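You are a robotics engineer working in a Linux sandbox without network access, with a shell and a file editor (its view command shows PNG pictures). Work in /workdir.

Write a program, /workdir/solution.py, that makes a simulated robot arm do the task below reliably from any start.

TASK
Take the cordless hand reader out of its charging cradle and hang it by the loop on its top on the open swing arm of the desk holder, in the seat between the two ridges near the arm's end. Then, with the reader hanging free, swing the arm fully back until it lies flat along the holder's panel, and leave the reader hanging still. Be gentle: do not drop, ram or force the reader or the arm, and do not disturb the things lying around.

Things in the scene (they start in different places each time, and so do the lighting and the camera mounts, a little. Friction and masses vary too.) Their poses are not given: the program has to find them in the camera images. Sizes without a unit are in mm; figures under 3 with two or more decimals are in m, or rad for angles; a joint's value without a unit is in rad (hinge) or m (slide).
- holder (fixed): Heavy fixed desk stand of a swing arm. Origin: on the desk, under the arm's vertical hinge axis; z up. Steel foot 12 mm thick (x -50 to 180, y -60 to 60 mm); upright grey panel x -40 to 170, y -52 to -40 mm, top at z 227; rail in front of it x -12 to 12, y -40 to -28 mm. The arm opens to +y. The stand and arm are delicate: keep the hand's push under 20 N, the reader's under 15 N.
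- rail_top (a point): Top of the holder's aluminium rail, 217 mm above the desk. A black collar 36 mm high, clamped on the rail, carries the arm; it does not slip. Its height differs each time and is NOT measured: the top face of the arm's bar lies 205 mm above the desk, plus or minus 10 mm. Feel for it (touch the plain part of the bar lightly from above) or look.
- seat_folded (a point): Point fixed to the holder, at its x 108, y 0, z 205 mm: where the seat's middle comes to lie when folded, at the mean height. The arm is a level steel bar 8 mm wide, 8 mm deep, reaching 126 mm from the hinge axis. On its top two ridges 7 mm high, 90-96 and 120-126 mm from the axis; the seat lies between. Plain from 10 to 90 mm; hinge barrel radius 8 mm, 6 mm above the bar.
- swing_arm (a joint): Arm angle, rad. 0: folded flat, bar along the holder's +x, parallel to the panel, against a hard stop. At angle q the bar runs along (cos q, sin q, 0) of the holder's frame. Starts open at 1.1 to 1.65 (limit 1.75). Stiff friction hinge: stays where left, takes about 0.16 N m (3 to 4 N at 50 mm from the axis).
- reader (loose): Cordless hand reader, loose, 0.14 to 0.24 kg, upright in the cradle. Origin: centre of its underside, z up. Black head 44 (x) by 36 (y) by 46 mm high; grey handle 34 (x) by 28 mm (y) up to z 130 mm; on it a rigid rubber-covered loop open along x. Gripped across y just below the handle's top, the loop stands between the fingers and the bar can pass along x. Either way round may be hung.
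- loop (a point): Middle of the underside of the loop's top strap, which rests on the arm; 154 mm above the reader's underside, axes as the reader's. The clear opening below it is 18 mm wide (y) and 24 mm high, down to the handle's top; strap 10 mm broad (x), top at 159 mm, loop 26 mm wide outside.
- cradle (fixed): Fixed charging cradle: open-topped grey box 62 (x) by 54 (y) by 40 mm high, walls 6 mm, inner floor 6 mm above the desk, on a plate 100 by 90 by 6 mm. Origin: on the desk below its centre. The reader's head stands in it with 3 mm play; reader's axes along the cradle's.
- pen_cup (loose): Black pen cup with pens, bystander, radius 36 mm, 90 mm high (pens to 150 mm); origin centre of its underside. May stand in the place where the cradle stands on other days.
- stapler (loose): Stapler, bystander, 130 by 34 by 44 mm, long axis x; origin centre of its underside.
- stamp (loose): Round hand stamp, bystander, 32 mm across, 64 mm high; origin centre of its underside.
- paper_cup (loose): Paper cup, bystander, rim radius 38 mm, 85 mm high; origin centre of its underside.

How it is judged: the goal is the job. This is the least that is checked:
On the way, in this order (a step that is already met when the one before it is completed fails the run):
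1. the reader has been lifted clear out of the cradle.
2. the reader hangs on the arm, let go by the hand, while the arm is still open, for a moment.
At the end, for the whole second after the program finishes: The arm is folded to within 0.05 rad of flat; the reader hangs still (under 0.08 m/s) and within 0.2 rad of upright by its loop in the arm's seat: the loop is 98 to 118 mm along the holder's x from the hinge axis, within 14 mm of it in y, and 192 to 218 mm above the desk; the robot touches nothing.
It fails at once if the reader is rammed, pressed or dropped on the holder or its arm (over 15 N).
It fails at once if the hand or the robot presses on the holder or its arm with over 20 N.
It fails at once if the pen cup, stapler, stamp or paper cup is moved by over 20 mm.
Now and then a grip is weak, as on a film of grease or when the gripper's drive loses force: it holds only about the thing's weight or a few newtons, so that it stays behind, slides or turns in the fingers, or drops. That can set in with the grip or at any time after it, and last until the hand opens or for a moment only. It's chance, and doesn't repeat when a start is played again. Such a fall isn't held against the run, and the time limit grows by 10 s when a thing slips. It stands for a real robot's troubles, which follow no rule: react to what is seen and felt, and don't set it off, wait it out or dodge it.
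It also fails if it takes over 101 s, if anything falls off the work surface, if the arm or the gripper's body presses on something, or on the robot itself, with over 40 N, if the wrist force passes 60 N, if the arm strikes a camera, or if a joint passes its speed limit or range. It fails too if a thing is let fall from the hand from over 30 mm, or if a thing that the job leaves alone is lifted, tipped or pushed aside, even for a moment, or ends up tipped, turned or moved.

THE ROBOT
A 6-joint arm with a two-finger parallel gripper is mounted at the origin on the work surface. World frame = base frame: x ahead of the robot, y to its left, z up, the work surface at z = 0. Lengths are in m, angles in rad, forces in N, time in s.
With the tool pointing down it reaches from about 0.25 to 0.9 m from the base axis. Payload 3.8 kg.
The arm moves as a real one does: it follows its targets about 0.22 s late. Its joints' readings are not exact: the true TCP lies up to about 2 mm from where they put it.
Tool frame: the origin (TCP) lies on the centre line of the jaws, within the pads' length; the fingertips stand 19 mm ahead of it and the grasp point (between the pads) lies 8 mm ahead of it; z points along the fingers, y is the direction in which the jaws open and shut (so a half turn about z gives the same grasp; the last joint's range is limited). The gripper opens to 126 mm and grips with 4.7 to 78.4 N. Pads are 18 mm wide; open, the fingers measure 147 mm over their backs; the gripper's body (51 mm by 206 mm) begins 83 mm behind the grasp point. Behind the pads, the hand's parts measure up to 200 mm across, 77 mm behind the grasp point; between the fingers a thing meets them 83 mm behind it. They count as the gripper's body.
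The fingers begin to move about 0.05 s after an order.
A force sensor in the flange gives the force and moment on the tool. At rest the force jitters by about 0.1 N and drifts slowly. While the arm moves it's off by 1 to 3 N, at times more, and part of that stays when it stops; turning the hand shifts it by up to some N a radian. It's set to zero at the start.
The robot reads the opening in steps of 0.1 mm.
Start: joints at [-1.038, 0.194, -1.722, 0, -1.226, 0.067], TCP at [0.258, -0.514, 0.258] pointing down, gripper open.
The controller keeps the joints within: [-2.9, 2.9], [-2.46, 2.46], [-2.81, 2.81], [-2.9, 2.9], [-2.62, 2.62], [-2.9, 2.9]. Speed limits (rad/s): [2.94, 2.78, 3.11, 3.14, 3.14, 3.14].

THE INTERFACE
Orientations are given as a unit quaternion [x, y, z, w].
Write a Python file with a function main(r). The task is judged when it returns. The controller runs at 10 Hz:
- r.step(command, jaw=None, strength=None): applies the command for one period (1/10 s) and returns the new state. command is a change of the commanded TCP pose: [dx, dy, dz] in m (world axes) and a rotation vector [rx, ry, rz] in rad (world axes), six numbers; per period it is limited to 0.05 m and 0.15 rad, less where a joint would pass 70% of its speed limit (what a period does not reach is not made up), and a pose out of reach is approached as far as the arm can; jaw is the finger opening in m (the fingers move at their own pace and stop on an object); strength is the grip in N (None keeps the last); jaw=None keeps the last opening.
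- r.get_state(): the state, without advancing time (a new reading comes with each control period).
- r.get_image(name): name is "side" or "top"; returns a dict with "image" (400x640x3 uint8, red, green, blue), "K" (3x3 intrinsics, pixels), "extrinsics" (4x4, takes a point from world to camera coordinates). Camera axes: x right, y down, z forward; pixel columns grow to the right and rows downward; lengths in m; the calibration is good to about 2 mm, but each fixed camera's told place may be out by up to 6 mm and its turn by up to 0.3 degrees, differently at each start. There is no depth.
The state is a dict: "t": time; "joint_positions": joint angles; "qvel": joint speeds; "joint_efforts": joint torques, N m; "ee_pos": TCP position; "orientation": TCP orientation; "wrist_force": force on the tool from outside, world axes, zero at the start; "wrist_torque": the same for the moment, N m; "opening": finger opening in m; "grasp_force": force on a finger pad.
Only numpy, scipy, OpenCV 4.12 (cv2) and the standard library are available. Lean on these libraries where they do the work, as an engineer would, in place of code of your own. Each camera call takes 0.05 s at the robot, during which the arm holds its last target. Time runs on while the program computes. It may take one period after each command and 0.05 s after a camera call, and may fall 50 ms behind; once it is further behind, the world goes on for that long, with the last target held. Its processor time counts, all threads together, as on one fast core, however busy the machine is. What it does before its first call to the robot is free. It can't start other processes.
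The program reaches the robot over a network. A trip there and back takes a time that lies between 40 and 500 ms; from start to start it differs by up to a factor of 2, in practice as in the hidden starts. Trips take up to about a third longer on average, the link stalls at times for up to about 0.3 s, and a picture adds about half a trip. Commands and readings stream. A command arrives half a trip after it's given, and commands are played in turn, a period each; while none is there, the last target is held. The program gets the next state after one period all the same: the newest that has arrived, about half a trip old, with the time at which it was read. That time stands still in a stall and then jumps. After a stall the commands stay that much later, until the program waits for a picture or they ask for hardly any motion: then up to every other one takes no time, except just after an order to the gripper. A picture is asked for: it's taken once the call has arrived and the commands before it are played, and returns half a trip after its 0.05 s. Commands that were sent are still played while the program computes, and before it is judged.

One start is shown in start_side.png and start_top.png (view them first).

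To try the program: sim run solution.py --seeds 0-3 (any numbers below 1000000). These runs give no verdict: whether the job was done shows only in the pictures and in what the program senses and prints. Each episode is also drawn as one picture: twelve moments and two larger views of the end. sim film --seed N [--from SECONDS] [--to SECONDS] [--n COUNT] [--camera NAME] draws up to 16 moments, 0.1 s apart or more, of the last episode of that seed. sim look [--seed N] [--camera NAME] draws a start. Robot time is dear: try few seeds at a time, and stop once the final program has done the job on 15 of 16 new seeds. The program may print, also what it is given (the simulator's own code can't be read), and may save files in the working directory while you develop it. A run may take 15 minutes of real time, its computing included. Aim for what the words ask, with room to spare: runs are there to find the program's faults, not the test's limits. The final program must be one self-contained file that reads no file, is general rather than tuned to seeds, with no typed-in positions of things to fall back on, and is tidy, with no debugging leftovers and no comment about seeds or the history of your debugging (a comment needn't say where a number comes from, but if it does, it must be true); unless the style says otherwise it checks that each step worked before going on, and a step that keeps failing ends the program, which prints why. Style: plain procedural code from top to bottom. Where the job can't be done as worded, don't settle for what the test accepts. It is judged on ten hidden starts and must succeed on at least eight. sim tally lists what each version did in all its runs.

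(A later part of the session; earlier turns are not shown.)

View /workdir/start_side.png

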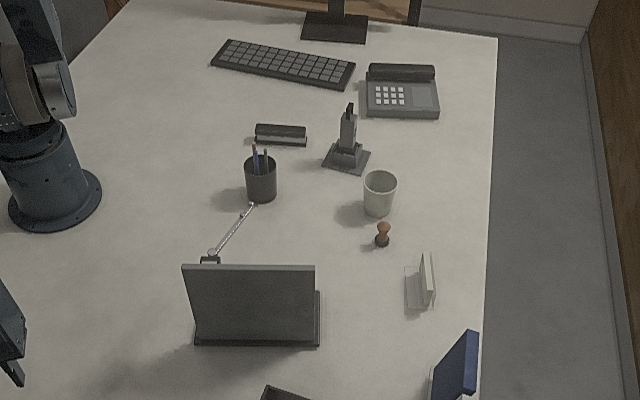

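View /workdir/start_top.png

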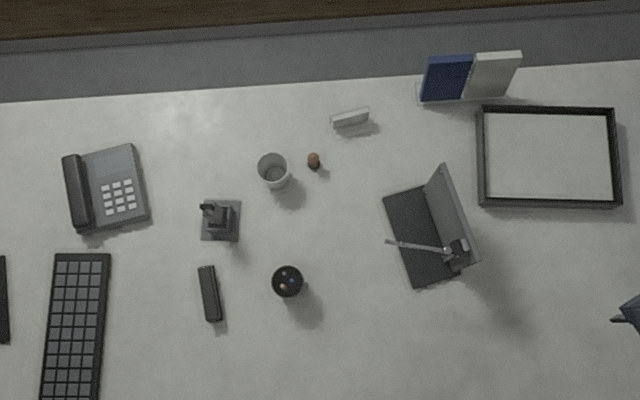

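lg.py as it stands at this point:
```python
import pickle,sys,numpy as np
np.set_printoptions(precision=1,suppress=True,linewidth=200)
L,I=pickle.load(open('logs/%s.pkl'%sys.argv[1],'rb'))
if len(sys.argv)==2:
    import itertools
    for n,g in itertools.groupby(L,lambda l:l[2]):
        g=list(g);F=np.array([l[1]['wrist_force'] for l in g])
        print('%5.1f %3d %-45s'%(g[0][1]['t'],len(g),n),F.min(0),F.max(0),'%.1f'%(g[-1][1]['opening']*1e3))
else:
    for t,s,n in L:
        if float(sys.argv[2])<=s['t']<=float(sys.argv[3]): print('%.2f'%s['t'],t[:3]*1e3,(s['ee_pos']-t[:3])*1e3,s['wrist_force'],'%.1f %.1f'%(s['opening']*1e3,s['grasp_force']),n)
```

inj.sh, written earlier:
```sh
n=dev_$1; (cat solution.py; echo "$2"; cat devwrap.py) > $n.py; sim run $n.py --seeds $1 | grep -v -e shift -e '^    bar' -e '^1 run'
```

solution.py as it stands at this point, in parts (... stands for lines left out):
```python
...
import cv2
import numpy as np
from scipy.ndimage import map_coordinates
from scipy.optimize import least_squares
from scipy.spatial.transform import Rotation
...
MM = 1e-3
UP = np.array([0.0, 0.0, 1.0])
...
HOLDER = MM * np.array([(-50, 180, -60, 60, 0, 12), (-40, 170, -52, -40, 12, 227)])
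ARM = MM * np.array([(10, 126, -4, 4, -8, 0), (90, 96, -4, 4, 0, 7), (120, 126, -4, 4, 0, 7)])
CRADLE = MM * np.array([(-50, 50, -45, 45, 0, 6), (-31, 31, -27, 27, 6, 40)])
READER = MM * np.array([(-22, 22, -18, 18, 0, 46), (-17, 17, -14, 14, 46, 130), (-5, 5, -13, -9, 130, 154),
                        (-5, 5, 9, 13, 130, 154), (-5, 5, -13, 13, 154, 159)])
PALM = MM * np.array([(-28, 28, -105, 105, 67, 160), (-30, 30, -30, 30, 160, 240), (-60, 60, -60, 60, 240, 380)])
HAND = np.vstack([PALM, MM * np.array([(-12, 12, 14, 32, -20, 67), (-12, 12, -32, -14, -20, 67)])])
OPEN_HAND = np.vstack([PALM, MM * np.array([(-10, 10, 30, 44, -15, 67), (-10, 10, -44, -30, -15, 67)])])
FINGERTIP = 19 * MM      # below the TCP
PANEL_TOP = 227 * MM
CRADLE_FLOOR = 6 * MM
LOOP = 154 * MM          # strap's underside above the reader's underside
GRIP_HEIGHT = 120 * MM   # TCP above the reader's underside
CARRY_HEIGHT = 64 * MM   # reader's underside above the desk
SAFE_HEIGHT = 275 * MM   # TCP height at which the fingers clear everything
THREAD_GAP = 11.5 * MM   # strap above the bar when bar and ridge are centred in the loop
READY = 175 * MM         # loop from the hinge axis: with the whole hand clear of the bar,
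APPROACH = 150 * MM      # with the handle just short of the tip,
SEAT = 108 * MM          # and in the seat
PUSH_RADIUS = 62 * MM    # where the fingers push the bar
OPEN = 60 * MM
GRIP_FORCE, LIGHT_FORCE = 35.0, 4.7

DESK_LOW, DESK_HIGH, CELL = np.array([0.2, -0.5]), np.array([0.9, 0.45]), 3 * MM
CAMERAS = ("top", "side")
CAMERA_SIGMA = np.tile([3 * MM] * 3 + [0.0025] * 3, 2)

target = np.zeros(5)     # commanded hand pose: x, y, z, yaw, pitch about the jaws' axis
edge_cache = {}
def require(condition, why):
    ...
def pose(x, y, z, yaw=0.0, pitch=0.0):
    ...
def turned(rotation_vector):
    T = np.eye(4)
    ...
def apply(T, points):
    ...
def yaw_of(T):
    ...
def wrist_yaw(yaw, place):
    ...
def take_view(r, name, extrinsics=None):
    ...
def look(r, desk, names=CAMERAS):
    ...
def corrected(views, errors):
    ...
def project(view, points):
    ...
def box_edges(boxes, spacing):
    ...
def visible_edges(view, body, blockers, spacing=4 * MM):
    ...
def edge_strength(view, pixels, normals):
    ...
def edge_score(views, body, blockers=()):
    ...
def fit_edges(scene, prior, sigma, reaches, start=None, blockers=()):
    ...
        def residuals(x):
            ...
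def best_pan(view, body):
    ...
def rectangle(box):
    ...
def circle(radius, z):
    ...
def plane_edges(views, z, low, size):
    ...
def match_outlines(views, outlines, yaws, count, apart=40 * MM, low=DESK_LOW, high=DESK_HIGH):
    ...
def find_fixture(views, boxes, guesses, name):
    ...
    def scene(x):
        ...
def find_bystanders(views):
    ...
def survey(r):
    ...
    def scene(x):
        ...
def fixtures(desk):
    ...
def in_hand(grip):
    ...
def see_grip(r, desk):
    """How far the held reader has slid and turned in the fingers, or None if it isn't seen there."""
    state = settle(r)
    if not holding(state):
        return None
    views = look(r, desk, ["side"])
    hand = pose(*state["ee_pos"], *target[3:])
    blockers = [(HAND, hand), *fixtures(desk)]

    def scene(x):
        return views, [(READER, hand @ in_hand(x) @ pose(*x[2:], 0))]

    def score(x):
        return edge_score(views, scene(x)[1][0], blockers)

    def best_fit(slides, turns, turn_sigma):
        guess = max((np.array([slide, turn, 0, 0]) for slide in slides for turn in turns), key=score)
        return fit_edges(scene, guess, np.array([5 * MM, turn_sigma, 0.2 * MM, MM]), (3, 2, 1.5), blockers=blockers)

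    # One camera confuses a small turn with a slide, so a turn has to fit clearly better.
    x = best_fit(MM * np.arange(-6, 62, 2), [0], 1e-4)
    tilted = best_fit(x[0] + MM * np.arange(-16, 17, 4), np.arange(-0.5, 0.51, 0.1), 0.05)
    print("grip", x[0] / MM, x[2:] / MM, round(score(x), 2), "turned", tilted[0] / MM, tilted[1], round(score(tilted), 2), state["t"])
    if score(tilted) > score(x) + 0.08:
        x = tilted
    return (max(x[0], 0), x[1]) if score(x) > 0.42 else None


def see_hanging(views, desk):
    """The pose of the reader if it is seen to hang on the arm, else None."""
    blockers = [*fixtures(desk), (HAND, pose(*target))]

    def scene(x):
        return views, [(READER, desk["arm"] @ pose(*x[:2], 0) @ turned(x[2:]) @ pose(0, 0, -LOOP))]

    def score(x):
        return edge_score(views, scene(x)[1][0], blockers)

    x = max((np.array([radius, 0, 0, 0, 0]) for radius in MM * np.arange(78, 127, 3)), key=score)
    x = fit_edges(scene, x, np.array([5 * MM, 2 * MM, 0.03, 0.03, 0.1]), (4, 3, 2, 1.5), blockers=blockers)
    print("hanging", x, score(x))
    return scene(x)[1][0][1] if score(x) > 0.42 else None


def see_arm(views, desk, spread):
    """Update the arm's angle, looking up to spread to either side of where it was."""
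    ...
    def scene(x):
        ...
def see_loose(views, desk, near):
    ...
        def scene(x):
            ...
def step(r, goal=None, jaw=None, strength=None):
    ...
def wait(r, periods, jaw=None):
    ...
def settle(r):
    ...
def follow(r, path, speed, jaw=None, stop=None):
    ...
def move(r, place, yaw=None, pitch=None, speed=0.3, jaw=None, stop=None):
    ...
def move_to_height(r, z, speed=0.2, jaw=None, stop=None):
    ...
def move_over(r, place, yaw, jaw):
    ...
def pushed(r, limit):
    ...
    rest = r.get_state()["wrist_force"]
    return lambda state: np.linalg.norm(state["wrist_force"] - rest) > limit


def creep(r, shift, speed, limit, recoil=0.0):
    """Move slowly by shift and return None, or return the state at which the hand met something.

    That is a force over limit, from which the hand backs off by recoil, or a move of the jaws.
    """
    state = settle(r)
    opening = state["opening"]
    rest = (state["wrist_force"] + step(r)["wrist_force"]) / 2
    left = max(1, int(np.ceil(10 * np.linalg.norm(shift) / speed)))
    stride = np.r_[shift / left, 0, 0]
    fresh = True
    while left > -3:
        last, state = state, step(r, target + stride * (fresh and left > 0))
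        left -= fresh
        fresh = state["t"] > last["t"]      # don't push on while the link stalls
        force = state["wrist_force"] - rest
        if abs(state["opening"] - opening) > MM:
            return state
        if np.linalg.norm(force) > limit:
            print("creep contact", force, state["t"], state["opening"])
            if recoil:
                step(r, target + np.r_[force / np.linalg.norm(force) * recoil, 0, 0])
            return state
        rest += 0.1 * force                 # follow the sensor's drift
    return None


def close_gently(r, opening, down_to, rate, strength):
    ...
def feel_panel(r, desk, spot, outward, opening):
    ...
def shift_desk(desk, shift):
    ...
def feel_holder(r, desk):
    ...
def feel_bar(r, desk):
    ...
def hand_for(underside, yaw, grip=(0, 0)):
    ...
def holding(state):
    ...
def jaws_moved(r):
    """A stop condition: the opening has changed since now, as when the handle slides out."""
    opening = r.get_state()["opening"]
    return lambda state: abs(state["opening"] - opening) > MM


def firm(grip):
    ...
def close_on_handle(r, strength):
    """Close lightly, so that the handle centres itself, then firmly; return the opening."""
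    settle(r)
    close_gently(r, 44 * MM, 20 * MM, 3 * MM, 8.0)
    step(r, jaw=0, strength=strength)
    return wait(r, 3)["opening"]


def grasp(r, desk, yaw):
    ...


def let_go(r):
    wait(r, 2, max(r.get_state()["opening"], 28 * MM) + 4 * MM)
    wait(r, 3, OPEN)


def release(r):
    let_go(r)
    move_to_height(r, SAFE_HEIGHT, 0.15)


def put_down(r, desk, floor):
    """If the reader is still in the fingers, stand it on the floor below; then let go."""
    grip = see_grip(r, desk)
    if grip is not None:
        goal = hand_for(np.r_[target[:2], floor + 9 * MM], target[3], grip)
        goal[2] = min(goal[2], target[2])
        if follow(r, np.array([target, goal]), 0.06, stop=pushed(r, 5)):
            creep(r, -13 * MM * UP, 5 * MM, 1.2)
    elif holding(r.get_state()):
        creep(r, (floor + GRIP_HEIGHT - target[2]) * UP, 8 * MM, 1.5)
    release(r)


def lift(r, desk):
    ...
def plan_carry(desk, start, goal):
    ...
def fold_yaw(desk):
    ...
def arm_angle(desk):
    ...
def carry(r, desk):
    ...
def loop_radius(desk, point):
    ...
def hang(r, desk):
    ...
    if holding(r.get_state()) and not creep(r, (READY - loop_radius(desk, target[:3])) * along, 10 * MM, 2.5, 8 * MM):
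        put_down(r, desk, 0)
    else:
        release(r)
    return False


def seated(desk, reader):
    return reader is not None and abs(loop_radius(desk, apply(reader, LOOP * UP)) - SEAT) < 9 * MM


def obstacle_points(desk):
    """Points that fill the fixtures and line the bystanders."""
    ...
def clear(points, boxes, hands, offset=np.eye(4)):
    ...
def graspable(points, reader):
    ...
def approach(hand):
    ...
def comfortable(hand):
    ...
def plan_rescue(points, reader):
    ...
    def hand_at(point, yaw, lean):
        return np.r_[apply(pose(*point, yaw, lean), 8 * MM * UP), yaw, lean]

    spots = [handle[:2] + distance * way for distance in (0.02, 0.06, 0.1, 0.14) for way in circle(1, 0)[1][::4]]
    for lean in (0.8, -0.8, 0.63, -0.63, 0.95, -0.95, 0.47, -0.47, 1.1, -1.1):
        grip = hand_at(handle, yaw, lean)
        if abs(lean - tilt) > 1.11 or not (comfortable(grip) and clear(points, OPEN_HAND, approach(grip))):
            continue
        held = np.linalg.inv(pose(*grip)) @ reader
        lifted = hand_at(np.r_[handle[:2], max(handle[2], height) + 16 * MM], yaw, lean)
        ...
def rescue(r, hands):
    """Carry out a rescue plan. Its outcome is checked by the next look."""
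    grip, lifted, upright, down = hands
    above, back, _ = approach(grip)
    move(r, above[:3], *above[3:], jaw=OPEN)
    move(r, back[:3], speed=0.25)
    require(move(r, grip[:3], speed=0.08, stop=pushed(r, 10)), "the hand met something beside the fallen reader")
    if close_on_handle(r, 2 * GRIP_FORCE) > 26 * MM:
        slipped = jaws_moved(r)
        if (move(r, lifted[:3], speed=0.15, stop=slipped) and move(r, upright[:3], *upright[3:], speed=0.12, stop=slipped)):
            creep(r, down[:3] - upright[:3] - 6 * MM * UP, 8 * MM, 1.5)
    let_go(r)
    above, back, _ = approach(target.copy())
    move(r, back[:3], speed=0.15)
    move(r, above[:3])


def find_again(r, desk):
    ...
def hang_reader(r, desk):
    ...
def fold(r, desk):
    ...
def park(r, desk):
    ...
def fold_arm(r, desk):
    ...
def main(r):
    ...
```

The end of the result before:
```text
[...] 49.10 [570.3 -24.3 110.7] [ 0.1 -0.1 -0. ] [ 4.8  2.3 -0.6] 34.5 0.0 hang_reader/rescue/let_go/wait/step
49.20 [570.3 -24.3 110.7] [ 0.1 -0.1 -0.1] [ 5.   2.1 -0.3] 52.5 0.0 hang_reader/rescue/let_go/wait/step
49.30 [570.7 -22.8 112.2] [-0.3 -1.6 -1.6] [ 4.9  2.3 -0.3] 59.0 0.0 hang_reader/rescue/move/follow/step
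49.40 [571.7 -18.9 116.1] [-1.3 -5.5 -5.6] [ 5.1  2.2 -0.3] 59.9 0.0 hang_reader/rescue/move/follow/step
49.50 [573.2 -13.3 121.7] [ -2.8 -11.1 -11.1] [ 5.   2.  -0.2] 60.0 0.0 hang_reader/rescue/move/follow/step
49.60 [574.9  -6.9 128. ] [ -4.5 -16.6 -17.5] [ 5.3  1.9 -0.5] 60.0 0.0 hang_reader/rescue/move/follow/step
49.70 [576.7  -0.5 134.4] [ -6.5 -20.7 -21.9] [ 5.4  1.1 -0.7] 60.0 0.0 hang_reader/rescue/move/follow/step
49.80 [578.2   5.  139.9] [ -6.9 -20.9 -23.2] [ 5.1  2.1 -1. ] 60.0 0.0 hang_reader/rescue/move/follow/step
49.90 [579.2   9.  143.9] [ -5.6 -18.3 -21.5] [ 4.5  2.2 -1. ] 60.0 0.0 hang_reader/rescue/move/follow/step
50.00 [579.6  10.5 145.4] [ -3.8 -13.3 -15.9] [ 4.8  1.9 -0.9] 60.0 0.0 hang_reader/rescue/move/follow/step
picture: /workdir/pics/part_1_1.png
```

```bash
cd /workdir; python3 - <<'E'
s=open('solution.py').read()
def rep(a,b):
    global s
    assert a in s,a
    s=s.replace(a,b)
rep("        if np.linalg.norm(force) > limit:\n            print","        if max(-force @ way, 0.6 * np.linalg.norm(force)) > limit:\n            print")
rep("    stride = np.r_[shift / left, 0, 0]\n","    stride, way = np.r_[shift / left, 0, 0], shift / (np.linalg.norm(shift) + 1e-9)\n")
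rep("That is a force over limit, from which the hand backs off by recoil, or a move of the jaws.","That is a move of the jaws, or a force over limit (more if sideways), from which the hand backs off by recoil.")
rep('''        if (move(r, lifted[:3], speed=0.15, stop=slipped) and move(r, upright[:3], *upright[3:], speed=0.12, stop=slipped)):
            creep(r, down[:3] - upright[:3] - 6 * MM * UP, 8 * MM, 1.5)
''','''        if move(r, lifted[:3], speed=0.15, stop=slipped) and move(r, upright[:3], *upright[3:], speed=0.12, stop=slipped):
            creep(r, down[:3] - upright[:3] - 6 * MM * UP, 5 * MM, 1.2)
        elif holding(settle(r)):
            creep(r, (grip[2] - target[2]) * UP, 12 * MM, 1.2)
''')
rep("height) + 16 * MM]","height) + 12 * MM]")
rep('''            release(r)
            return True
''','''            grip = grip if touch else see_grip(r, desk)
            if grip is None or grip[0] > slide + 15 * MM:       # the loop has passed below the bar
                break
            release(r)
            return True
''')
open('solution.py','w').write(s)
E
cat > t7.py <<'E'
import pickle,glob,itertools,numpy as np
out={}
for f in glob.glob('logs/*.pkl'):
    L,_=pickle.load(open(f,'rb'))
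    for n,g in itertools.groupby(L,lambda l:l[2]):
        g=list(g)
        if n.endswith('creep/step') and len(g)>15:
            d=g[10][0][:3]-g[2][0][:3]; d/=np.linalg.norm(d); F=[l[1]['wrist_force'] for l in g]; rest=F[0].copy(); m=0
            for x in F[1:-4]: e=x-rest; m=max(m,-e@d,.6*np.linalg.norm(e)); rest+=.1*e
            out.setdefault((n.split('/')[-3],round(d[2])),[]).append(round(float(m),2))
for k,v in out.items(): print(k,sorted(v))
E
python3 t7.py
B='_fb=feel_bar
def feel_bar(r,d):
    _fb(r,d); d["arm"][2,3]+=%s'
sh inj.sh 5 "$(printf "$B" -0.008)" > a1 & sh inj.sh 7 "$(printf "$B" 0.007)" > a2 & sh inj.sh 2 "INJ=('lift/move_to_height',6,4)" > a3 ; wait; cat a1 a2 a3
```

```text
('feel_bar', -1) [0.3, 0.37, 0.38, 0.38, 0.4, 0.41, 0.44, 0.44, 0.44, 0.45, 0.48, 0.51, 0.52]
('hang', 0) [0.46, 0.47, 0.51, 0.51, 0.53, 0.53, 0.59, 0.66, 0.68, 0.75, 0.79, 0.86, 1.02]
('hang', -1) [0.4, 0.43, 0.48, 0.5, 0.54, 0.55, 0.56, 0.61, 0.64, 0.65, 0.66, 0.72]
('rescue', -1) [0.49, 0.63]
seed 5: ran (58.43 s, 2.19 s of it while the program computed)
  peaks (forces smoothed over 0.04 s; joint_speed as a share of its limit): {'wrist_N': 11.46, 'joint_speed': 0.38}
  printed:
    creep contact [-0.4562  0.3838  3.4823] 19.45 0.000488
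    grip -1.058944540398618 [-0.0109  0.0458] 0.71 turned -1.0962150303561873 0.0023453450895880366 0.71 27.25
    carry (np.float64(0.1874712863605193), np.float64(0.022000000000000002))
    grip -3.2132796522109977 [ 0.0145 -0.241 ] 0.58 turned -2.6544978452160164 -0.013187401903833409 0.6 30.1833
    creep contact [1.993  3.9761 0.2557] 34.25 0.027816
    grip 3.3321625495545093 [ 0.0164 -0.2801] 0.62 turned 2.875206462592903 -0.028911584326266778 0.61 35.45
    creep contact [-0.5629  0.0205  1.2758] 42.8833 0.027816
    seat 8.284526073451037
    hanging [ 0.1104  0.0027  0.0135 -0.0003  0.1328] 0.6950840004421899
    fold 0.01464 0.0036931763669143594 [ 1.7338  7.6335 -1.0046]
    arm [-0.0012] 0.5535747127641727
    hanging [ 0.1088 -0.0005 -0.0046 -0.0077  0.0465] 0.5178105479019474
    hanging [ 0.1089 -0.0008 -0.0005 -0.0065  0.0253] 0.5309599760894729
    Done: the reader hangs in the seat and the arm is at -0.006 rad.
    log /workdir/logs/4421341528.pkl
seed 5 drawn, picture: /workdir/pics/film_34_5.png
seed 7: stopped at 111.01 s: out of time (111.01 s, 4.18 s of it while the program computed)
  peaks (forces smoothed over 0.04 s; joint_speed as a share of its limit): {'wrist_N': 23.55, 'joint_speed': 0.39}
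  printed:
    creep contact [-0.5656  0.097   2.9488] 18.7583 0.000488
    grip -1.7617552462371733 [0.0297 0.1456] 0.68 turned -1.3088354151513504 -0.008182074967772717 0.67 27.0583
    carry (np.float64(0.28701080409190816), np.float64(0.02199999999999996))
    grip -4.404439681569366 [ 0.0087 -0.1436] 0.58 turned -5.45701578912575 -0.03854243596515986 0.57 31.075
    creep contact [ 4.454   9.7665 -1.2965] 34.2667 0.027816
    grip -5.29930180060009 [ 0.0262 -0.5637] 0.59 turned -5.7444427376182094 -0.03356008744025941 0.56 35.6667
    creep contact [ 5.9016  9.151  -2.2453] 37.8667 0.027816
    grip -5.478944403044346 [ 0.0263 -0.5642] 0.58 turned -4.5833369346179245 -0.017922876233626973 0.57 39.5667
    creep contact [ 0.9207  4.3958 -0.0164] 43.05 0.027816
    grip -2.8808934507163895 [ 0.0724 -1.758 ] 0.58 turned -5.727324330778281 -0.0264386190894387 0.54 44.05
    grip -4.632892402244269 [ 0.0082 -0.1637] 0.55 turned -4.1210670537200125 -0.02962925244337166 0.54 48.3417
    creep contact [-1.0191 -1.0791  7.8431] 53.2667 0.027816
    The reader is not in the seat yet; looking for it.
    arm [0.0283] 0.49897328744022135
    hanging [ 0.0867 -0.0009 -0.0367 -0.0101 -0.0061] 0.18619024921458704
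    loose [0.21, 0.65, 0.47, 0.35, 0.32, 0.21, 0.22, 0.26, 0.3, 0.19, 0.22]
    grip -4.300342222919502 [ 0.0221 -0.4471] 0.58 turned 0.4181803023536334 -0.031239432059658793 0.56 66.4083
    carry (np.float64(0.06945663472155668), np.float64(0.02200000000000003))
    grip -2.0099329116364197 [ 0.0281 -0.6012] 0.6 turned -1.0452213257208263 -0.026915534230460364 0.57 68.3417
    creep contact [ 3.9397  8.8342 -0.9793] 72.175 0.027816
    grip -0.27086169177702407 [-0.0223  0.6765] 0.47 turned -2.207311964818049 0.0722294068772165 0.55 73.575
    creep contact [ 9.1087 15.8928  0.3087] 76.5667 0.027816
    grip -0.7806433222954182 [ 0.0057 -0.2017] 0.44 turned -2.3922957150590767 0.08323470377688658 0.53 78.2667
    creep contact [ 2.2156  3.8849 -0.1001] 80.475 0.027816
    grip -0.9652858081794887 [-0.0067  0.252 ] 0.47 turned 0.056660907830014644 0.05460600894387404 0.54 81.575
    grip -1.4395204056409199 [-0.0134  0.4633] 0.45 turned -0.4608315375669021 0.05325562306655865 0.53 86.1
    creep contact [-1.0656 -0.3017  7.1668] 90.325 0.027816
    The reader is not in the seat yet; looking for it.
    arm [0.0017] 0.4997650774456866
    hanging [ 0.1244 -0.      0.006  -0.0061  0.1006] 0.2573933834712626
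    loose [0.22, 0.64, 0.45, 0.31, 0.27, 0.31, 0.28, 0.26, 0.27, 0.33, 0.31]
    grip -1.609454340095935 [ 0.0262 -0.7186] 0.57 turned -2.2345640852610535 -0.02251417629449187 0.57 103.325
    carry (np.float64(0.09529395619203772), np.float64(0.020831980557319132))
    grip -0.8074134310493821 [ 0.0313 -0.8689] 0.58 turned 0.5193413847683761 -0.025683566427970105 0.59 105.2
    creep contact [ 3.7059  8.9903 -0.9585] 108.2417 0.027816
    grip -5.758359842251967 [ 0.0201 -0.4334] 0.56 turned -5.5369810085562134 -0.019029681454440475 0.53 109.6417
    log /workdir/logs/4468067812.pkl
seed 7 drawn, picture: /workdir/pics/film_32_7.png
seed 2: ran (72.87 s, 2.84 s of it while the program computed)
  peaks (forces smoothed over 0.04 s; joint_speed as a share of its limit): {'wrist_N': 15.59, 'joint_speed': 0.39}
  printed:
    creep contact [-0.3308  0.201   2.8473] 18.675 0.000488
    inject 0.0285 25.175
    inject 0.0285 25.275
    inject 0.0285 25.375
    inject 0.0285 25.475
    inject 0 25.575
    grip 32.00932550726269 [-0.0585 -0.1752] 0.63 turned 32.651161979699594 0.010391555635555584 0.67 26.375
    creep contact [-1.3025 -0.5071  8.4389] 29.3583 0.025498
    The reader is not in the seat yet; looking for it.
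    arm [0.0018] 0.6027184521611857
    hanging [ 0.0818 -0.0003 -0.0015  0.0127  0.0406] 0.13477626954642188
    loose [0.6, 0.39, 0.51, 0.39, 0.45, 0.31, 0.37, 0.32, 0.2, 0.21, 0.21]
    grip -0.6957636974394734 [0.0208 0.0697] 0.56 turned -0.367530305044285 -0.028689811068851125 0.7 42.8833
    carry (np.float64(0.1702564114193253), np.float64(0.02199999999999999))
    grip -2.0597751710789223 [-0.0031  0.0037] 0.5 turned 1.7113427769853025 -0.0684230665240048 0.59 45.9583
    creep contact [-0.2374  0.3257  1.7229] 56.4917 0.027816
    seat 12.320408757826529
    hanging [ 0.1053  0.0002  0.0085 -0.019   0.119 ] 0.6214181558534125
    fold 0.01525 0.0037312776967331554 [ 5.1224  9.8239 -0.0216]
    arm [0.0007] 0.59882583782819
    hanging [ 0.107  -0.0005  0.0052 -0.0029  0.0361] 0.6092262208130382
    hanging [ 0.107  -0.0006  0.0034  0.0013  0.0271] 0.5989273793163913
    Done: the reader hangs in the seat and the arm is at -0.004 rad.
    log /workdir/logs/4432900117.pkl
seed 2 drawn, picture: /workdir/pics/film_33_2.png
```

```bash
cd /workdir; python3 lg.py 4468067812 33.9 35;echo; python3 lg.py 4468067812 37.5 38.5; echo; python3 lg.py 4421341528 33.9 35; echo;  python3 lg.py 4468067812 76.2 77.2
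```

```text
33.97 [542.3 -30.2 197.1] [ 0.9  2.2 -0.2] [-3.  -0.  -1.7] 27.8 34.9 hang_reader/hang/creep/step
34.07 [541.9 -31.  197.1] [ 0.9  2.2 -0.2] [-3.1  0.  -1.5] 27.8 34.9 hang_reader/hang/creep/step
34.17 [541.5 -31.8 197.1] [ 0.8  2.2 -0.2] [-2.9 -0.1 -1.3] 27.8 34.9 hang_reader/hang/creep/step
34.27 [541.1 -32.6 197.1] [ 1.1  2.6 -0.1] [ 1.5  9.8 -3. ] 27.8 34.9 hang_reader/hang/creep/step
34.37 [544.4 -25.4 196.2] [-2.3 -4.9  1.1] [ 3.3 14.7 -4.5] 27.8 35.0 hang_reader/hang/creep/step
34.47 [544.4 -25.4 196.2] [-2.6 -5.2  1.2] [ 3.6 15.2 -5.2] 27.8 35.0 hang_reader/hang/see_grip/settle/step
34.57 [544.4 -25.4 196.2] [-2.6 -5.2  1.1] [ 4.  15.3 -4.9] 27.8 35.0 hang_reader/hang/see_grip/settle/step
34.67 [544.4 -25.4 196.2] [-2.6 -5.2  1.1] [ 3.4 13.4 -4.7] 27.8 35.0 hang_reader/hang/see_grip/settle/step
34.77 [544.4 -25.4 196.2] [-2.7 -4.8  1.1] [ 0.8  5.6 -3.9] 27.8 35.0 hang_reader/hang/see_grip/settle/step
34.87 [544.4 -25.4 196.2] [-2.7 -4.7  1.1] [-1.3  3.8 -2.4] 27.8 35.0 hang_reader/hang/see_grip/settle/step
34.97 [544.4 -25.4 196.2] [-2.7 -4.5  1.1] [-3.5 -0.3 -1.8] 27.8 35.0 hang_reader/hang/see_grip/settle/step

37.57 [541.5 -31.9 197.1] [ 3.5  4.3 -0.6] [-3.5  0.  -2.2] 27.8 35.0 hang_reader/hang/creep/step
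37.67 [541.1 -32.7 197.1] [ 3.4  3.5 -0.5] [-2.9 -0.4 -2. ] 27.8 35.0 hang_reader/hang/creep/step
37.77 [540.7 -33.5 197.1] [ 2.5  3.  -0.5] [-2.8  0.3 -2. ] 27.8 35.0 hang_reader/hang/creep/step
37.87 [540.3 -34.3 197.1] [ 2.3  3.5 -0.1] [ 2.6  8.9 -4. ] 27.8 35.0 hang_reader/hang/creep/step
37.97 [544.6 -27.7 195.5] [-2.1 -3.1  1.8] [ 4.6 12.4 -5.4] 27.8 35.0 hang_reader/hang/creep/step
38.07 [544.6 -27.7 195.5] [-2.3 -3.1  1.8] [ 6.  15.7 -5.5] 27.8 35.0 hang_reader/hang/see_grip/settle/step
38.17 [544.6 -27.7 195.5] [-2.3 -3.1  1.8] [ 5.9 15.3 -5.7] 27.8 35.0 hang_reader/hang/see_grip/settle/step
38.27 [544.6 -27.7 195.5] [-2.3 -3.1  1.8] [ 6.1 15.4 -5.4] 27.8 35.0 hang_reader/hang/see_grip/settle/step
38.37 [544.6 -27.7 195.5] [-2.4 -2.9  1.8] [ 3.9 11.3 -5.3] 27.8 35.0 hang_reader/hang/see_grip/settle/step
38.47 [544.6 -27.7 195.5] [-2.4 -2.7  1.7] [ 2.3  8.  -4.9] 27.8 35.0 hang_reader/hang/see_grip/settle/step

33.95 [565.  -51.8 172.3] [ 1.3  1.8 -0.3] [ 0.1 -3.2 -0.9] 27.8 35.0 hang_reader/hang/creep/step
34.05 [564.6 -52.5 172.3] [ 1.3  1.8 -0.3] [-0.2 -3.3 -0.7] 27.8 35.0 hang_reader/hang/creep/step
34.15 [564.1 -53.3 172.3] [ 1.3  1.8 -0.3] [-0.  -3.1 -1.1] 27.8 35.0 hang_reader/hang/creep/step
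34.25 [563.6 -54.1 172.3] [ 1.6  1.9 -0.2] [ 1.8  0.6 -1.1] 27.8 35.0 hang_reader/hang/creep/step
34.35 [567.2 -46.9 172.8] [-2.1 -5.7 -0.6] [ 2.4  3.1 -1.8] 27.8 35.0 hang_reader/hang/creep/step
34.45 [567.2 -46.9 172.8] [-2.4 -6.  -0.5] [ 2.4  2.9 -2.4] 27.8 35.0 hang_reader/hang/see_grip/settle/step
34.55 [567.2 -46.9 172.8] [-2.4 -6.  -0.5] [ 2.5  2.8 -2.2] 27.8 35.0 hang_reader/hang/see_grip/settle/step
34.65 [567.2 -46.9 172.8] [-2.4 -5.8 -0.6] [ 1.9  0.6 -2.4] 27.8 35.0 hang_reader/hang/see_grip/settle/step
34.75 [567.2 -46.9 172.8] [-2.4 -5.1 -0.6] [-0.5 -3.5 -1.5] 27.8 35.0 hang_reader/hang/see_grip/settle/step
34.85 [567.2 -46.9 172.8] [-2.3 -3.8 -0.5] [-0.5 -3.6 -1.6] 27.8 35.0 hang_reader/hang/see_grip/settle/step
34.95 [567.2 -46.9 172.8] [-1.  -2.3  0.3] [-0.4 -3.8 -1.7] 27.8 35.0 hang_reader/hang/see_grip/settle/step

76.27 [536.1 -34.2 201.1] [2.8 5.  1.1] [-3.  -0.3 -1.8] 27.8 35.0 hang_reader/hang/creep/step
76.37 [535.7 -35.  201.1] [3.1 4.2 1.5] [-3.3 -0.6 -2.3] 27.8 35.0 hang_reader/hang/creep/step
76.47 [535.3 -35.8 201.1] [3.2 3.5 1.6] [-2.8  0.  -2.5] 27.8 35.0 hang_reader/hang/creep/step
76.57 [535.  -36.7 201.1] [3.  3.5 1.3] [ 6.  15.4 -1.7] 27.8 35.0 hang_reader/hang/creep/step
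76.67 [538.9 -29.7 201.2] [-1.  -3.6  1.5] [ 7.4 19.1 -3. ] 27.8 35.0 hang_reader/hang/creep/step
76.77 [538.9 -29.7 201.2] [-1.2 -3.9  1.6] [ 7.9 19.9 -3.5] 27.8 35.0 hang_reader/hang/see_grip/settle/step
76.87 [538.9 -29.7 201.2] [-1.2 -3.9  1.6] [ 7.9 20.2 -3.7] 27.8 35.0 hang_reader/hang/see_grip/settle/step
76.97 [538.9 -29.7 201.2] [-1.2 -3.9  1.6] [ 8.3 20.2 -3.4] 27.8 35.0 hang_reader/hang/see_grip/settle/step
77.07 [538.9 -29.7 201.2] [-1.2 -3.6  1.6] [ 4.5 13.  -3. ] 27.8 35.0 hang_reader/hang/see_grip/settle/step
77.17 [538.9 -29.7 201.2] [-1.3 -3.5  1.6] [ 3.6 11.3 -2.9] 27.8 35.0 hang_reader/hang/see_grip/settle/step
```

```bash
cd /workdir; python3 - <<'E'
s=open('solution.py').read()
def rep(a,b):
    global s
    assert a in s,a
    s=s.replace(a,b)
def between(a,b,new):
    global s
    i=s.index(a); j=s.index(b,i); s=s[:i]+new+s[j:]
between('def hang(','def seated','''def thread(r, desk, grip):
    """Pass the loop along the bar to above the seat.

    Return None if it got there, else the least change of height that should get it past what it met.
    """
    def hand_at(radius, gap):
        return hand_for(apply(desk["arm"], (radius, 0, gap - LOOP)), fold_yaw(desk), grip)

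    radius = loop_radius(desk, target[:3])
    if radius > 134 * MM:
        # The handle goes under the tip with room to spare, and rises before the strap reaches the ridge.
        low = THREAD_GAP - 6 * MM
        path = np.array([target, hand_at(np.clip(radius, 140 * MM, 155 * MM), low), hand_at(140 * MM, low)])
        if not follow(r, path, 0.04, stop=jaws_moved(r)):
            return 0.0
        if creep(r, (hand_at(135 * MM, THREAD_GAP) - target)[:3], 4.5 * MM, 1.5, 8 * MM):
            return -4 * MM
    else:
        follow(r, np.array([target, hand_at(radius, THREAD_GAP)]), 0.008)
    if creep(r, (hand_at(SEAT, THREAD_GAP) - target)[:3], 8 * MM, 2.0, 8 * MM):
        return 4 * MM
    return None


def hang(r, desk):
    """Thread the loop, lower it until the bar takes the weight, and let go.

    Return whether that went through; the hand is empty either way.
    """
    grip = 0.0, 0.0
    for _ in range(3):
        if not holding(r.get_state()):
            break
        rise = thread(r, desk, grip)
        if rise is None:
            touch = creep(r, -(THREAD_GAP + 4 * MM) * UP, 4 * MM, 1.2)
            seen = grip if touch else see_grip(r, desk)
            if seen is None or seen[0] > grip[0] + 15 * MM:     # the loop has passed below the bar
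                break
            release(r)
            return True
        seen = see_grip(r, desk)
        if seen is None:
            break
        grip = seen if seen[0] > grip[0] + 4 * MM else (grip[0] + rise, seen[1])
    outward = (READY - loop_radius(desk, target[:3])) * desk["arm"][:3, 0]
    if holding(r.get_state()) and not creep(r, outward, 10 * MM, 2.0, 8 * MM):
        put_down(r, desk, 0)
    else:
        release(r)
    return False


''')
rep("APPROACH = 150 * MM      # with the handle just short of the tip,\n","")
rep("# loop from the hinge axis: with the whole hand clear of the bar,","# loop from the hinge axis with the whole hand clear of the bar")
rep("# and in the seat","# loop from the hinge axis in the seat")
rep("THREAD_GAP = 11.5 * MM   # strap above the bar when bar and ridge are centred in the loop","THREAD_GAP = 11.5 * MM   # strap above the bar when bar and ridge are centred in the loop")
rep("GRIP_FORCE, LIGHT_FORCE = 35.0","SQUEEZE = 16 * MM        # jaw order while gripping: wider than the bar, in case the reader is lost\nGRIP_FORCE, LIGHT_FORCE = 30.0")
rep("close_gently(r, 44 * MM, 20 * MM, 3 * MM, 8.0)\n    step(r, jaw=0,","close_gently(r, 44 * MM, SQUEEZE, 3 * MM, 8.0)\n    step(r, jaw=SQUEEZE,")
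rep('''    state = settle(r)
    opening = state["opening"]
''','''    opening = r.get_state()["opening"]
    state = settle(r)
''')
rep("    while left > -3:\n","    while left > -3:                        # three more periods, for the arm's lag\n")
rep("creep(r, -13 * MM * UP, 5 * MM, 1.2)","creep(r, -13 * MM * UP, 4 * MM, 1.2)")
rep("6 * MM * UP, 5 * MM, 1.2)","6 * MM * UP, 4.5 * MM, 1.2)")
open('solution.py','w').write(s)
E
sed -i 's/else 0$/else SQUEEZE/' devwrap.py
B='_fb=feel_bar
def feel_bar(r,d):
    _fb(r,d); d["arm"][2,3]+=%s'
sh inj.sh 7 "$(printf "$B" 0.006)" > a2 & sh inj.sh 8 "INJ=('thread/creep/step',30,2)" > a3 & sh inj.sh 9 "INJ=('thread/creep/step',43,60)" > a1 ; wait; cat a1 a2 a3 | grep -v 'inject 0.0285'
```

```text
seed 9: ran (90.26 s, 2.4 s of it while the program computed)
  peaks (forces smoothed over 0.04 s; joint_speed as a share of its limit): {'wrist_N': 39.38, 'joint_speed': 0.32}
  printed:
    creep contact [-0.5396  0.4656  3.6433] 20.9417 0.000488
    grip -1.5374878161015328 [0.0403 0.2486] 0.67 turned -1.7689581110242667 -0.015209102707331388 0.65 29.4417
    carry (np.float64(0.3409173677796898), np.float64(0.02199999999999999))
    grip -2.466392687885796 [ 0.0118 -0.7095] 0.64 turned 4.902353461663926 -0.07898150618551061 0.64 33.9
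    inject 0.016 46.5833
    creep contact [-0.4698  0.2319  1.395 ] 46.8833 0.027816
    hanging [ 0.1262  0.0006  0.0167 -0.0196  0.0652] 0.7139475769027929
    The reader is not in the seat yet; looking for it.
    arm [0.0013] 0.6018397138109148
    hanging [ 0.1283  0.0009  0.0076 -0.0066  0.0594] 0.5346838444379195
    creep contact [-1.5952  1.6761 -2.6174] 58.775 0.027816
    grip 0.25652554783588816 [-0.0054  0.6083] 0.65 turned 0.4406339771218436 -0.006831654435332787 0.65 59.775
    creep contact [-0.283   7.1068 -2.5692] 63.475 0.027816
    grip -1.385408094212271 [ 0.0011 -0.0061] 0.63 turned 1.347583596671534 -0.048617669065072325 0.66 63.775
    creep contact [-0.3506  2.1562 -2.843 ] 67.1917 0.027816
    grip -1.92120232871821 [ 0.0073 -0.3438] 0.47 turned 4.73259203754459 -0.14195203797023678 0.61 68.8917
    creep contact [-0.1615 -2.1133  0.1928] 71.1667 0.027816
    The reader is not in the seat yet; looking for it.
    arm [-0.0264] 0.6082403314297918
    hanging [ 0.1125 -0.0003 -0.0255  0.0268  0.0767] 0.5057185601756901
    fold 0.015127999999999999 0.00370413066255741 [-0.0631 12.1231 -0.6519]
    arm [0.001] 0.6007532370819698
    hanging [ 0.1146 -0.0008 -0.0049  0.0068  0.0193] 0.5650952193153486
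    hanging [ 0.1145 -0.0009  0.007  -0.0014  0.0252] 0.5418594194487849
    hanging [ 0.1145 -0.0011  0.0007 -0.0061  0.0145] 0.558545949924227
    Done: the reader hangs in the seat and the arm is at -0.004 rad.
    log /workdir/logs/4639153179.pkl
seed 9 drawn, picture: /workdir/pics/film_37_9.png
seed 7: ran (65.12 s, 3.31 s of it while the program computed)
  peaks (forces smoothed over 0.04 s; joint_speed as a share of its limit): {'wrist_N': 11.04, 'joint_speed': 0.39}
  printed:
    creep contact [-0.5926  0.0508  3.274 ] 20.4333 0.000488
    grip -1.1232887576514545 [0.0261 0.1078] 0.68 turned -1.2637844743695952 -0.008407217509724509 0.67 28.7333
    carry (np.float64(0.2870669740785257), np.float64(0.02199999999999999))
    grip -4.666121950672681 [ 0.0069 -0.084 ] 0.57 turned -5.641141961496166 -0.03863260859300353 0.57 32.8083
    creep contact [ 0.0902  0.6409 -2.0689] 36.875 0.027816
    grip -5.156945767250834 [ 0.0295 -0.6376] 0.59 turned -4.313711631163738 -0.023429917710224415 0.58 38.075
    creep contact [-0.0905  0.0477  1.2571] 49.5917 0.027816
    hanging [ 0.1055 -0.0015  0.0063  0.0022  0.1053] 0.6039877820599101
    fold 0.015372 0.00366557672412972 [ 2.8381 10.0836  0.2905]
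    arm [0.0316] 0.5312521969554423
    hanging [ 0.1098 -0.0016  0.0008  0.0172 -0.0173] 0.5349746962903611
    hanging [ 0.1086 -0.0012 -0.0032  0.0055 -0.0306] 0.5352273731945445
    Done: the reader hangs in the seat and the arm is at 0.026 rad.
    log /workdir/logs/4613274653.pkl
seed 7 drawn, picture: /workdir/pics/film_35_7.png
seed 8: ran (68.43 s, 2.76 s of it while the program computed)
  peaks (forces smoothed over 0.04 s; joint_speed as a share of its limit): {'wrist_N': 11.01, 'joint_speed': 0.33}
  printed:
    creep contact [-0.5937  0.4284  2.8938] 22.875 0.000488
    grip -3.9893686343920396 [0.0046 0.0612] 0.65 turned -4.274385410098285 -0.013325602024748523 0.65 31.375
    carry (np.float64(0.3778578394260621), np.float64(0.021726217473868017))
    grip -3.3627101885872523 [-0.003  -0.0634] 0.6 turned -2.8819065803421036 -0.000513104609061746 0.61 35.975
    inject 0.016 41.6917
    creep contact [-0.4427  2.0971  2.9172] 42.1917 0.027816
    grip 8.34153827336575 [-0.0016  0.0338] 0.59 turned 8.613827518319725 0.10732325510555656 0.6 43.1917
    creep contact [-0.2584  0.0528  1.6019] 51.5083 0.027816
    hanging [ 0.1073 -0.0008  0.0296 -0.0017  0.058 ] 0.6401163584725966
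    fold 0.014518 0.003682569789148977 [ 5.9657 10.1265  0.7016]
    arm [0.0039] 0.6901132885160738
    hanging [ 0.1075 -0.0014  0.0012  0.0024  0.0344] 0.5207061489087375
    hanging [ 0.1079 -0.0011 -0.0087  0.0104  0.0684] 0.5351188554865091
    Done: the reader hangs in the seat and the arm is at -0.001 rad.
    log /workdir/logs/4617653927.pkl
seed 8 drawn, picture: /workdir/pics/film_36_8.png
```

```bash
cd /workdir; python3 - <<'E'
s=open('solution.py').read()
def rep(a,b):
    global s
    assert a in s,a
    s=s.replace(a,b)
rep('''    else:
        follow(r, np.array([target, hand_at(radius, THREAD_GAP)]), 0.008)
''','''    else:
        shift = (hand_at(radius, THREAD_GAP) - target)[:3]
        if creep(r, shift, 3.5 * MM, 3.0, 8 * MM):      # the limit allows for taking up the reader's weight
            return -np.sign(shift[2]) * 4 * MM
''')
rep('''pose(*x[:2], 0) @ turned(x[2:]) @ pose(0, 0, -LOOP))]''','''pose(*x[:3]) @ turned(x[3:]) @ pose(0, 0, -LOOP))]''')
rep('''    x = max((np.array([radius, 0, 0, 0, 0]) for radius in MM * np.arange(78, 127, 3)), key=score)
    x = fit_edges(scene, x, np.array([5 * MM, 2 * MM, 0.03, 0.03, 0.1]), (4, 3, 2, 1.5), blockers=blockers)
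''','''    on_bar = [(radius, 0, 0) for radius in (*range(70, 86, 3), *range(102, 115, 3))]
    on_ridge = [(radius, 0, 7) for radius in (91, 93, 95, 121, 123, 125)]
    x = max((np.r_[MM * np.array(place), 0, 0, 0] for place in on_bar + on_ridge), key=score)
    x = fit_edges(scene, x, np.array([5 * MM, 2 * MM, 0.2 * MM, 0.03, 0.03, 0.1]), (4, 3, 2, 1.5), blockers=blockers)
''')
open('solution.py','w').write(s)
E
sh inj.sh 9 "INJ=('thread/creep/step',43,60)" > a1 & sh inj.sh 10 "INJ=('thread/creep/step',14,3)" > a2 & sh inj.sh 11 "INJ=('carry/follow',9,3)" > a3; wait; cat a1 a2 a3 | grep -v 'inject 0.0285'
```

```text
seed 9: ran (79.66 s, 2.6 s of it while the program computed)
  peaks (forces smoothed over 0.04 s; joint_speed as a share of its limit): {'wrist_N': 11.34, 'joint_speed': 0.32}
  printed:
    creep contact [-0.6375  0.9828  3.241 ] 21.4083 0.000488
    grip -1.6494082687806664 [0.0387 0.2448] 0.67 turned -1.7519234735794902 -0.016012425094757882 0.65 29.9083
    carry (np.float64(0.34091736777968973), np.float64(0.02199999999999999))
    grip -2.521535375052436 [ 0.0115 -0.7048] 0.64 turned 4.780187724012065 -0.07758221134613927 0.63 34.425
    inject 0.016 47.0917
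    creep contact [-0.014   0.4673  1.3396] 47.2917 0.027816
    hanging [ 0.1207 -0.001   0.007   0.0151 -0.0209  0.0642] 0.7072203039243331
    The reader is not in the seat yet; looking for it.
    arm [0.0013] 0.6033976838041339
    hanging [ 0.1202 -0.0013  0.007   0.0035  0.0159  0.0511] 0.5832387991207226
    creep contact [-0.4761  0.1445  2.5465] 63.4917 0.027816
    hanging [ 0.1088 -0.0004 -0.      0.0212 -0.012   0.0544] 0.7416360608764273
    fold 0.014029999999999999 0.003628077114920642 [ 0.0242 11.7717  0.0684]
    arm [0.0032] 0.6088213598624812
    hanging [ 0.1099 -0.0013 -0.      0.0014 -0.0009  0.0186] 0.576853668796479
    hanging [ 0.1098 -0.0012 -0.      0.0033 -0.0033  0.0282] 0.5693752100092735
    Done: the reader hangs in the seat and the arm is at -0.003 rad.
    log /workdir/logs/4741546626.pkl
seed 9 drawn, picture: /workdir/pics/film_38_9.png
seed 10: stopped at 111.01 s: out of time (111.01 s, 4.31 s of it while the program computed)
  peaks (forces smoothed over 0.04 s; joint_speed as a share of its limit): {'wrist_N': 20.56, 'joint_speed': 0.37}
  printed:
    creep contact [-0.8545  0.2671  3.7554] 19.225 0.000488
    grip -2.5021628360424786 [ 0.0354 -0.2644] 0.61 turned -0.9469195803087175 -0.008449346453342353 0.61 27.925
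    carry (np.float64(0.331575341793446), np.float64(0.02200000000000003))
    grip -2.8703217285240945 [ 0.0278 -0.4824] 0.4 turned 0.9135077603271192 -0.027540994687600295 0.41 32.375
    grip -2.892453801741216 [ 0.0274 -0.4689] 0.41 turned 0.30475065567527837 -0.022272418682879606 0.41 32.875
    The reader is not in the seat yet; looking for it.
    arm [0.0017] 0.5955592989929619
    hanging [ 0.1259  0.0018  0.007   0.018  -0.0161 -0.168 ] 0.20149566713568737
    loose [0.22, 0.54, 0.35, 0.35, 0.29, 0.27, 0.28, 0.23, 0.24, 0.23, 0.24]
    grip -3.056963449359313 [ 0.0371 -0.8214] 0.43 turned -1.5049172774209651 -0.026545856211790165 0.42 54.6417
    carry (np.float64(0.070402179172215), np.float64(0.02200000000000003))
    grip -4.444008691080586 [ 0.0237 -0.4267] 0.39 turned -1.9501767605396587 -0.02293191951778607 0.41 56.3417
    grip -4.58513508665001 [ 0.0125 -0.2316] 0.4 turned -0.4670268500806986 -0.02818103663185569 0.42 56.85
    creep contact [-0.4323  0.3263  2.4385] 65.75 0.027938
    The reader is not in the seat yet; looking for it.
    arm [-0.0003] 0.5947874226863449
    hanging [ 0.1258  0.0012  0.007   0.0143 -0.028  -0.118 ] 0.193173372507804
    loose [0.22, 0.54, 0.35, 0.25, 0.28, 0.26, 0.29, 0.23, 0.23, 0.23, 0.24]
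    grip -3.256329238937296 [ 0.0249 -0.4068] 0.41 turned -0.12212007362920048 -0.02502455161590268 0.42 78.5
    grip 2.3146953158255994 [ 0.0125 -0.3321] 0.37 turned 3.3434341533833276 -0.02039493850413169 0.41 78.9667
    creep contact [-0.9872  1.9599 14.514 ] 87.35 0.027816
    The reader is not in the seat yet; looking for it.
    arm [0.0004] 0.5942354511562659
    hanging [ 0.1256  0.0019  0.007   0.0131 -0.0289 -0.138 ] 0.20194582445392048
    loose [0.22, 0.56, 0.36, 0.32, 0.24, 0.27, 0.27, 0.23, 0.21, 0.24, 0.27]
    grip -2.7191782367310764 [ 0.0346 -0.797 ] 0.43 turned -1.5781709109625346 -0.023466105431976986 0.43 100.3
    carry (np.float64(0.06779319834111529), np.float64(0.022000000000000044))
    grip -3.490833756709683 [ 0.0296 -0.5001] 0.4 turned -0.5843745982587805 -0.025684752175190048 0.42 102.1833
    grip -3.6462149584339865 [ 0.0137 -0.361 ] 0.4 turned -2.383107790037446 -0.018049178031187482 0.43 102.7167
    log /workdir/logs/4768893256.pkl
seed 10 drawn, picture: /workdir/pics/film_40_10.png
seed 11: ran (78.6 s, 3.48 s of it while the program computed)
  peaks (forces smoothed over 0.04 s; joint_speed as a share of its limit): {'wrist_N': 11.06, 'joint_speed': 0.39}
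  printed:
    creep contact [-0.3351 -0.0637  2.0045] 19.8333 0.000488
    grip -2.117880806077179 [0.0517 0.2883] 0.62 turned -2.6697069464111185 -0.014954826281970054 0.62 27.5333
    carry (np.float64(0.20309420356554497), np.float64(0.022000000000000002))
    inject 0.016 29.0917
    grip 25.326013417850305 [ 0.0981 -0.9668] 0.54 turned 26.54631965237415 -0.019458723723054887 0.61 30.2917
    carry (np.float64(0.09450305805880899), np.float64(0.022000000000000002))
    grip 28.673051309676016 [ 0.0439 -0.7719] 0.45 turned 28.90598020229692 -0.02572375212273136 0.53 33.025
    grip 28.400279113866606 [ 0.0385 -0.6549] 0.45 turned 28.999943662028777 -0.02644227360805627 0.53 33.4917
    creep contact [-0.2828  0.6135  4.6851] 37.1917 0.02562
    The reader is not in the seat yet; looking for it.
    arm [0.0041] 0.5391807268752679
    hanging [ 0.0878 -0.0004  0.007   0.006   0.0005  0.007 ] 0.14725910472750378
    loose [0.26, 0.24, 0.26, 0.6, 0.44, 0.16, 0.04, 0.16, 0.06, 0.16, 0.05]
    grip -4.587027515170946 [ 0.0106 -0.0942] 0.59 turned -4.42251823905815 0.020822548865331574 0.54 49.8167
    carry (np.float64(0.058044611706502346), np.float64(0.02200000000000003))
    grip -4.3668624262124744 [0.002  0.0448] 0.59 turned -4.745522147256061 0.015927445494155586 0.58 51.4167
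    creep contact [-0.1679  0.1761  1.5686] 63.525 0.027938
    hanging [ 0.108   0.0009  0.      0.0151 -0.0056 -0.0379] 0.6148337469952272
    fold 0.014395999999999999 0.0036626801009338773 [5.619  8.923  1.1844]
    arm [0.0115] 0.6074127192135023
    hanging [ 0.1084 -0.0003 -0.      0.0017  0.0076 -0.0053] 0.5311316360422155
    hanging [ 0.1081 -0.0002 -0.      0.002   0.0076  0.0009] 0.5453856490571086
    Done: the reader hangs in the seat and the arm is at 0.006 rad.
    log /workdir/logs/4748439337.pkl
seed 11 drawn, picture: /workdir/pics/film_39_11.png
```

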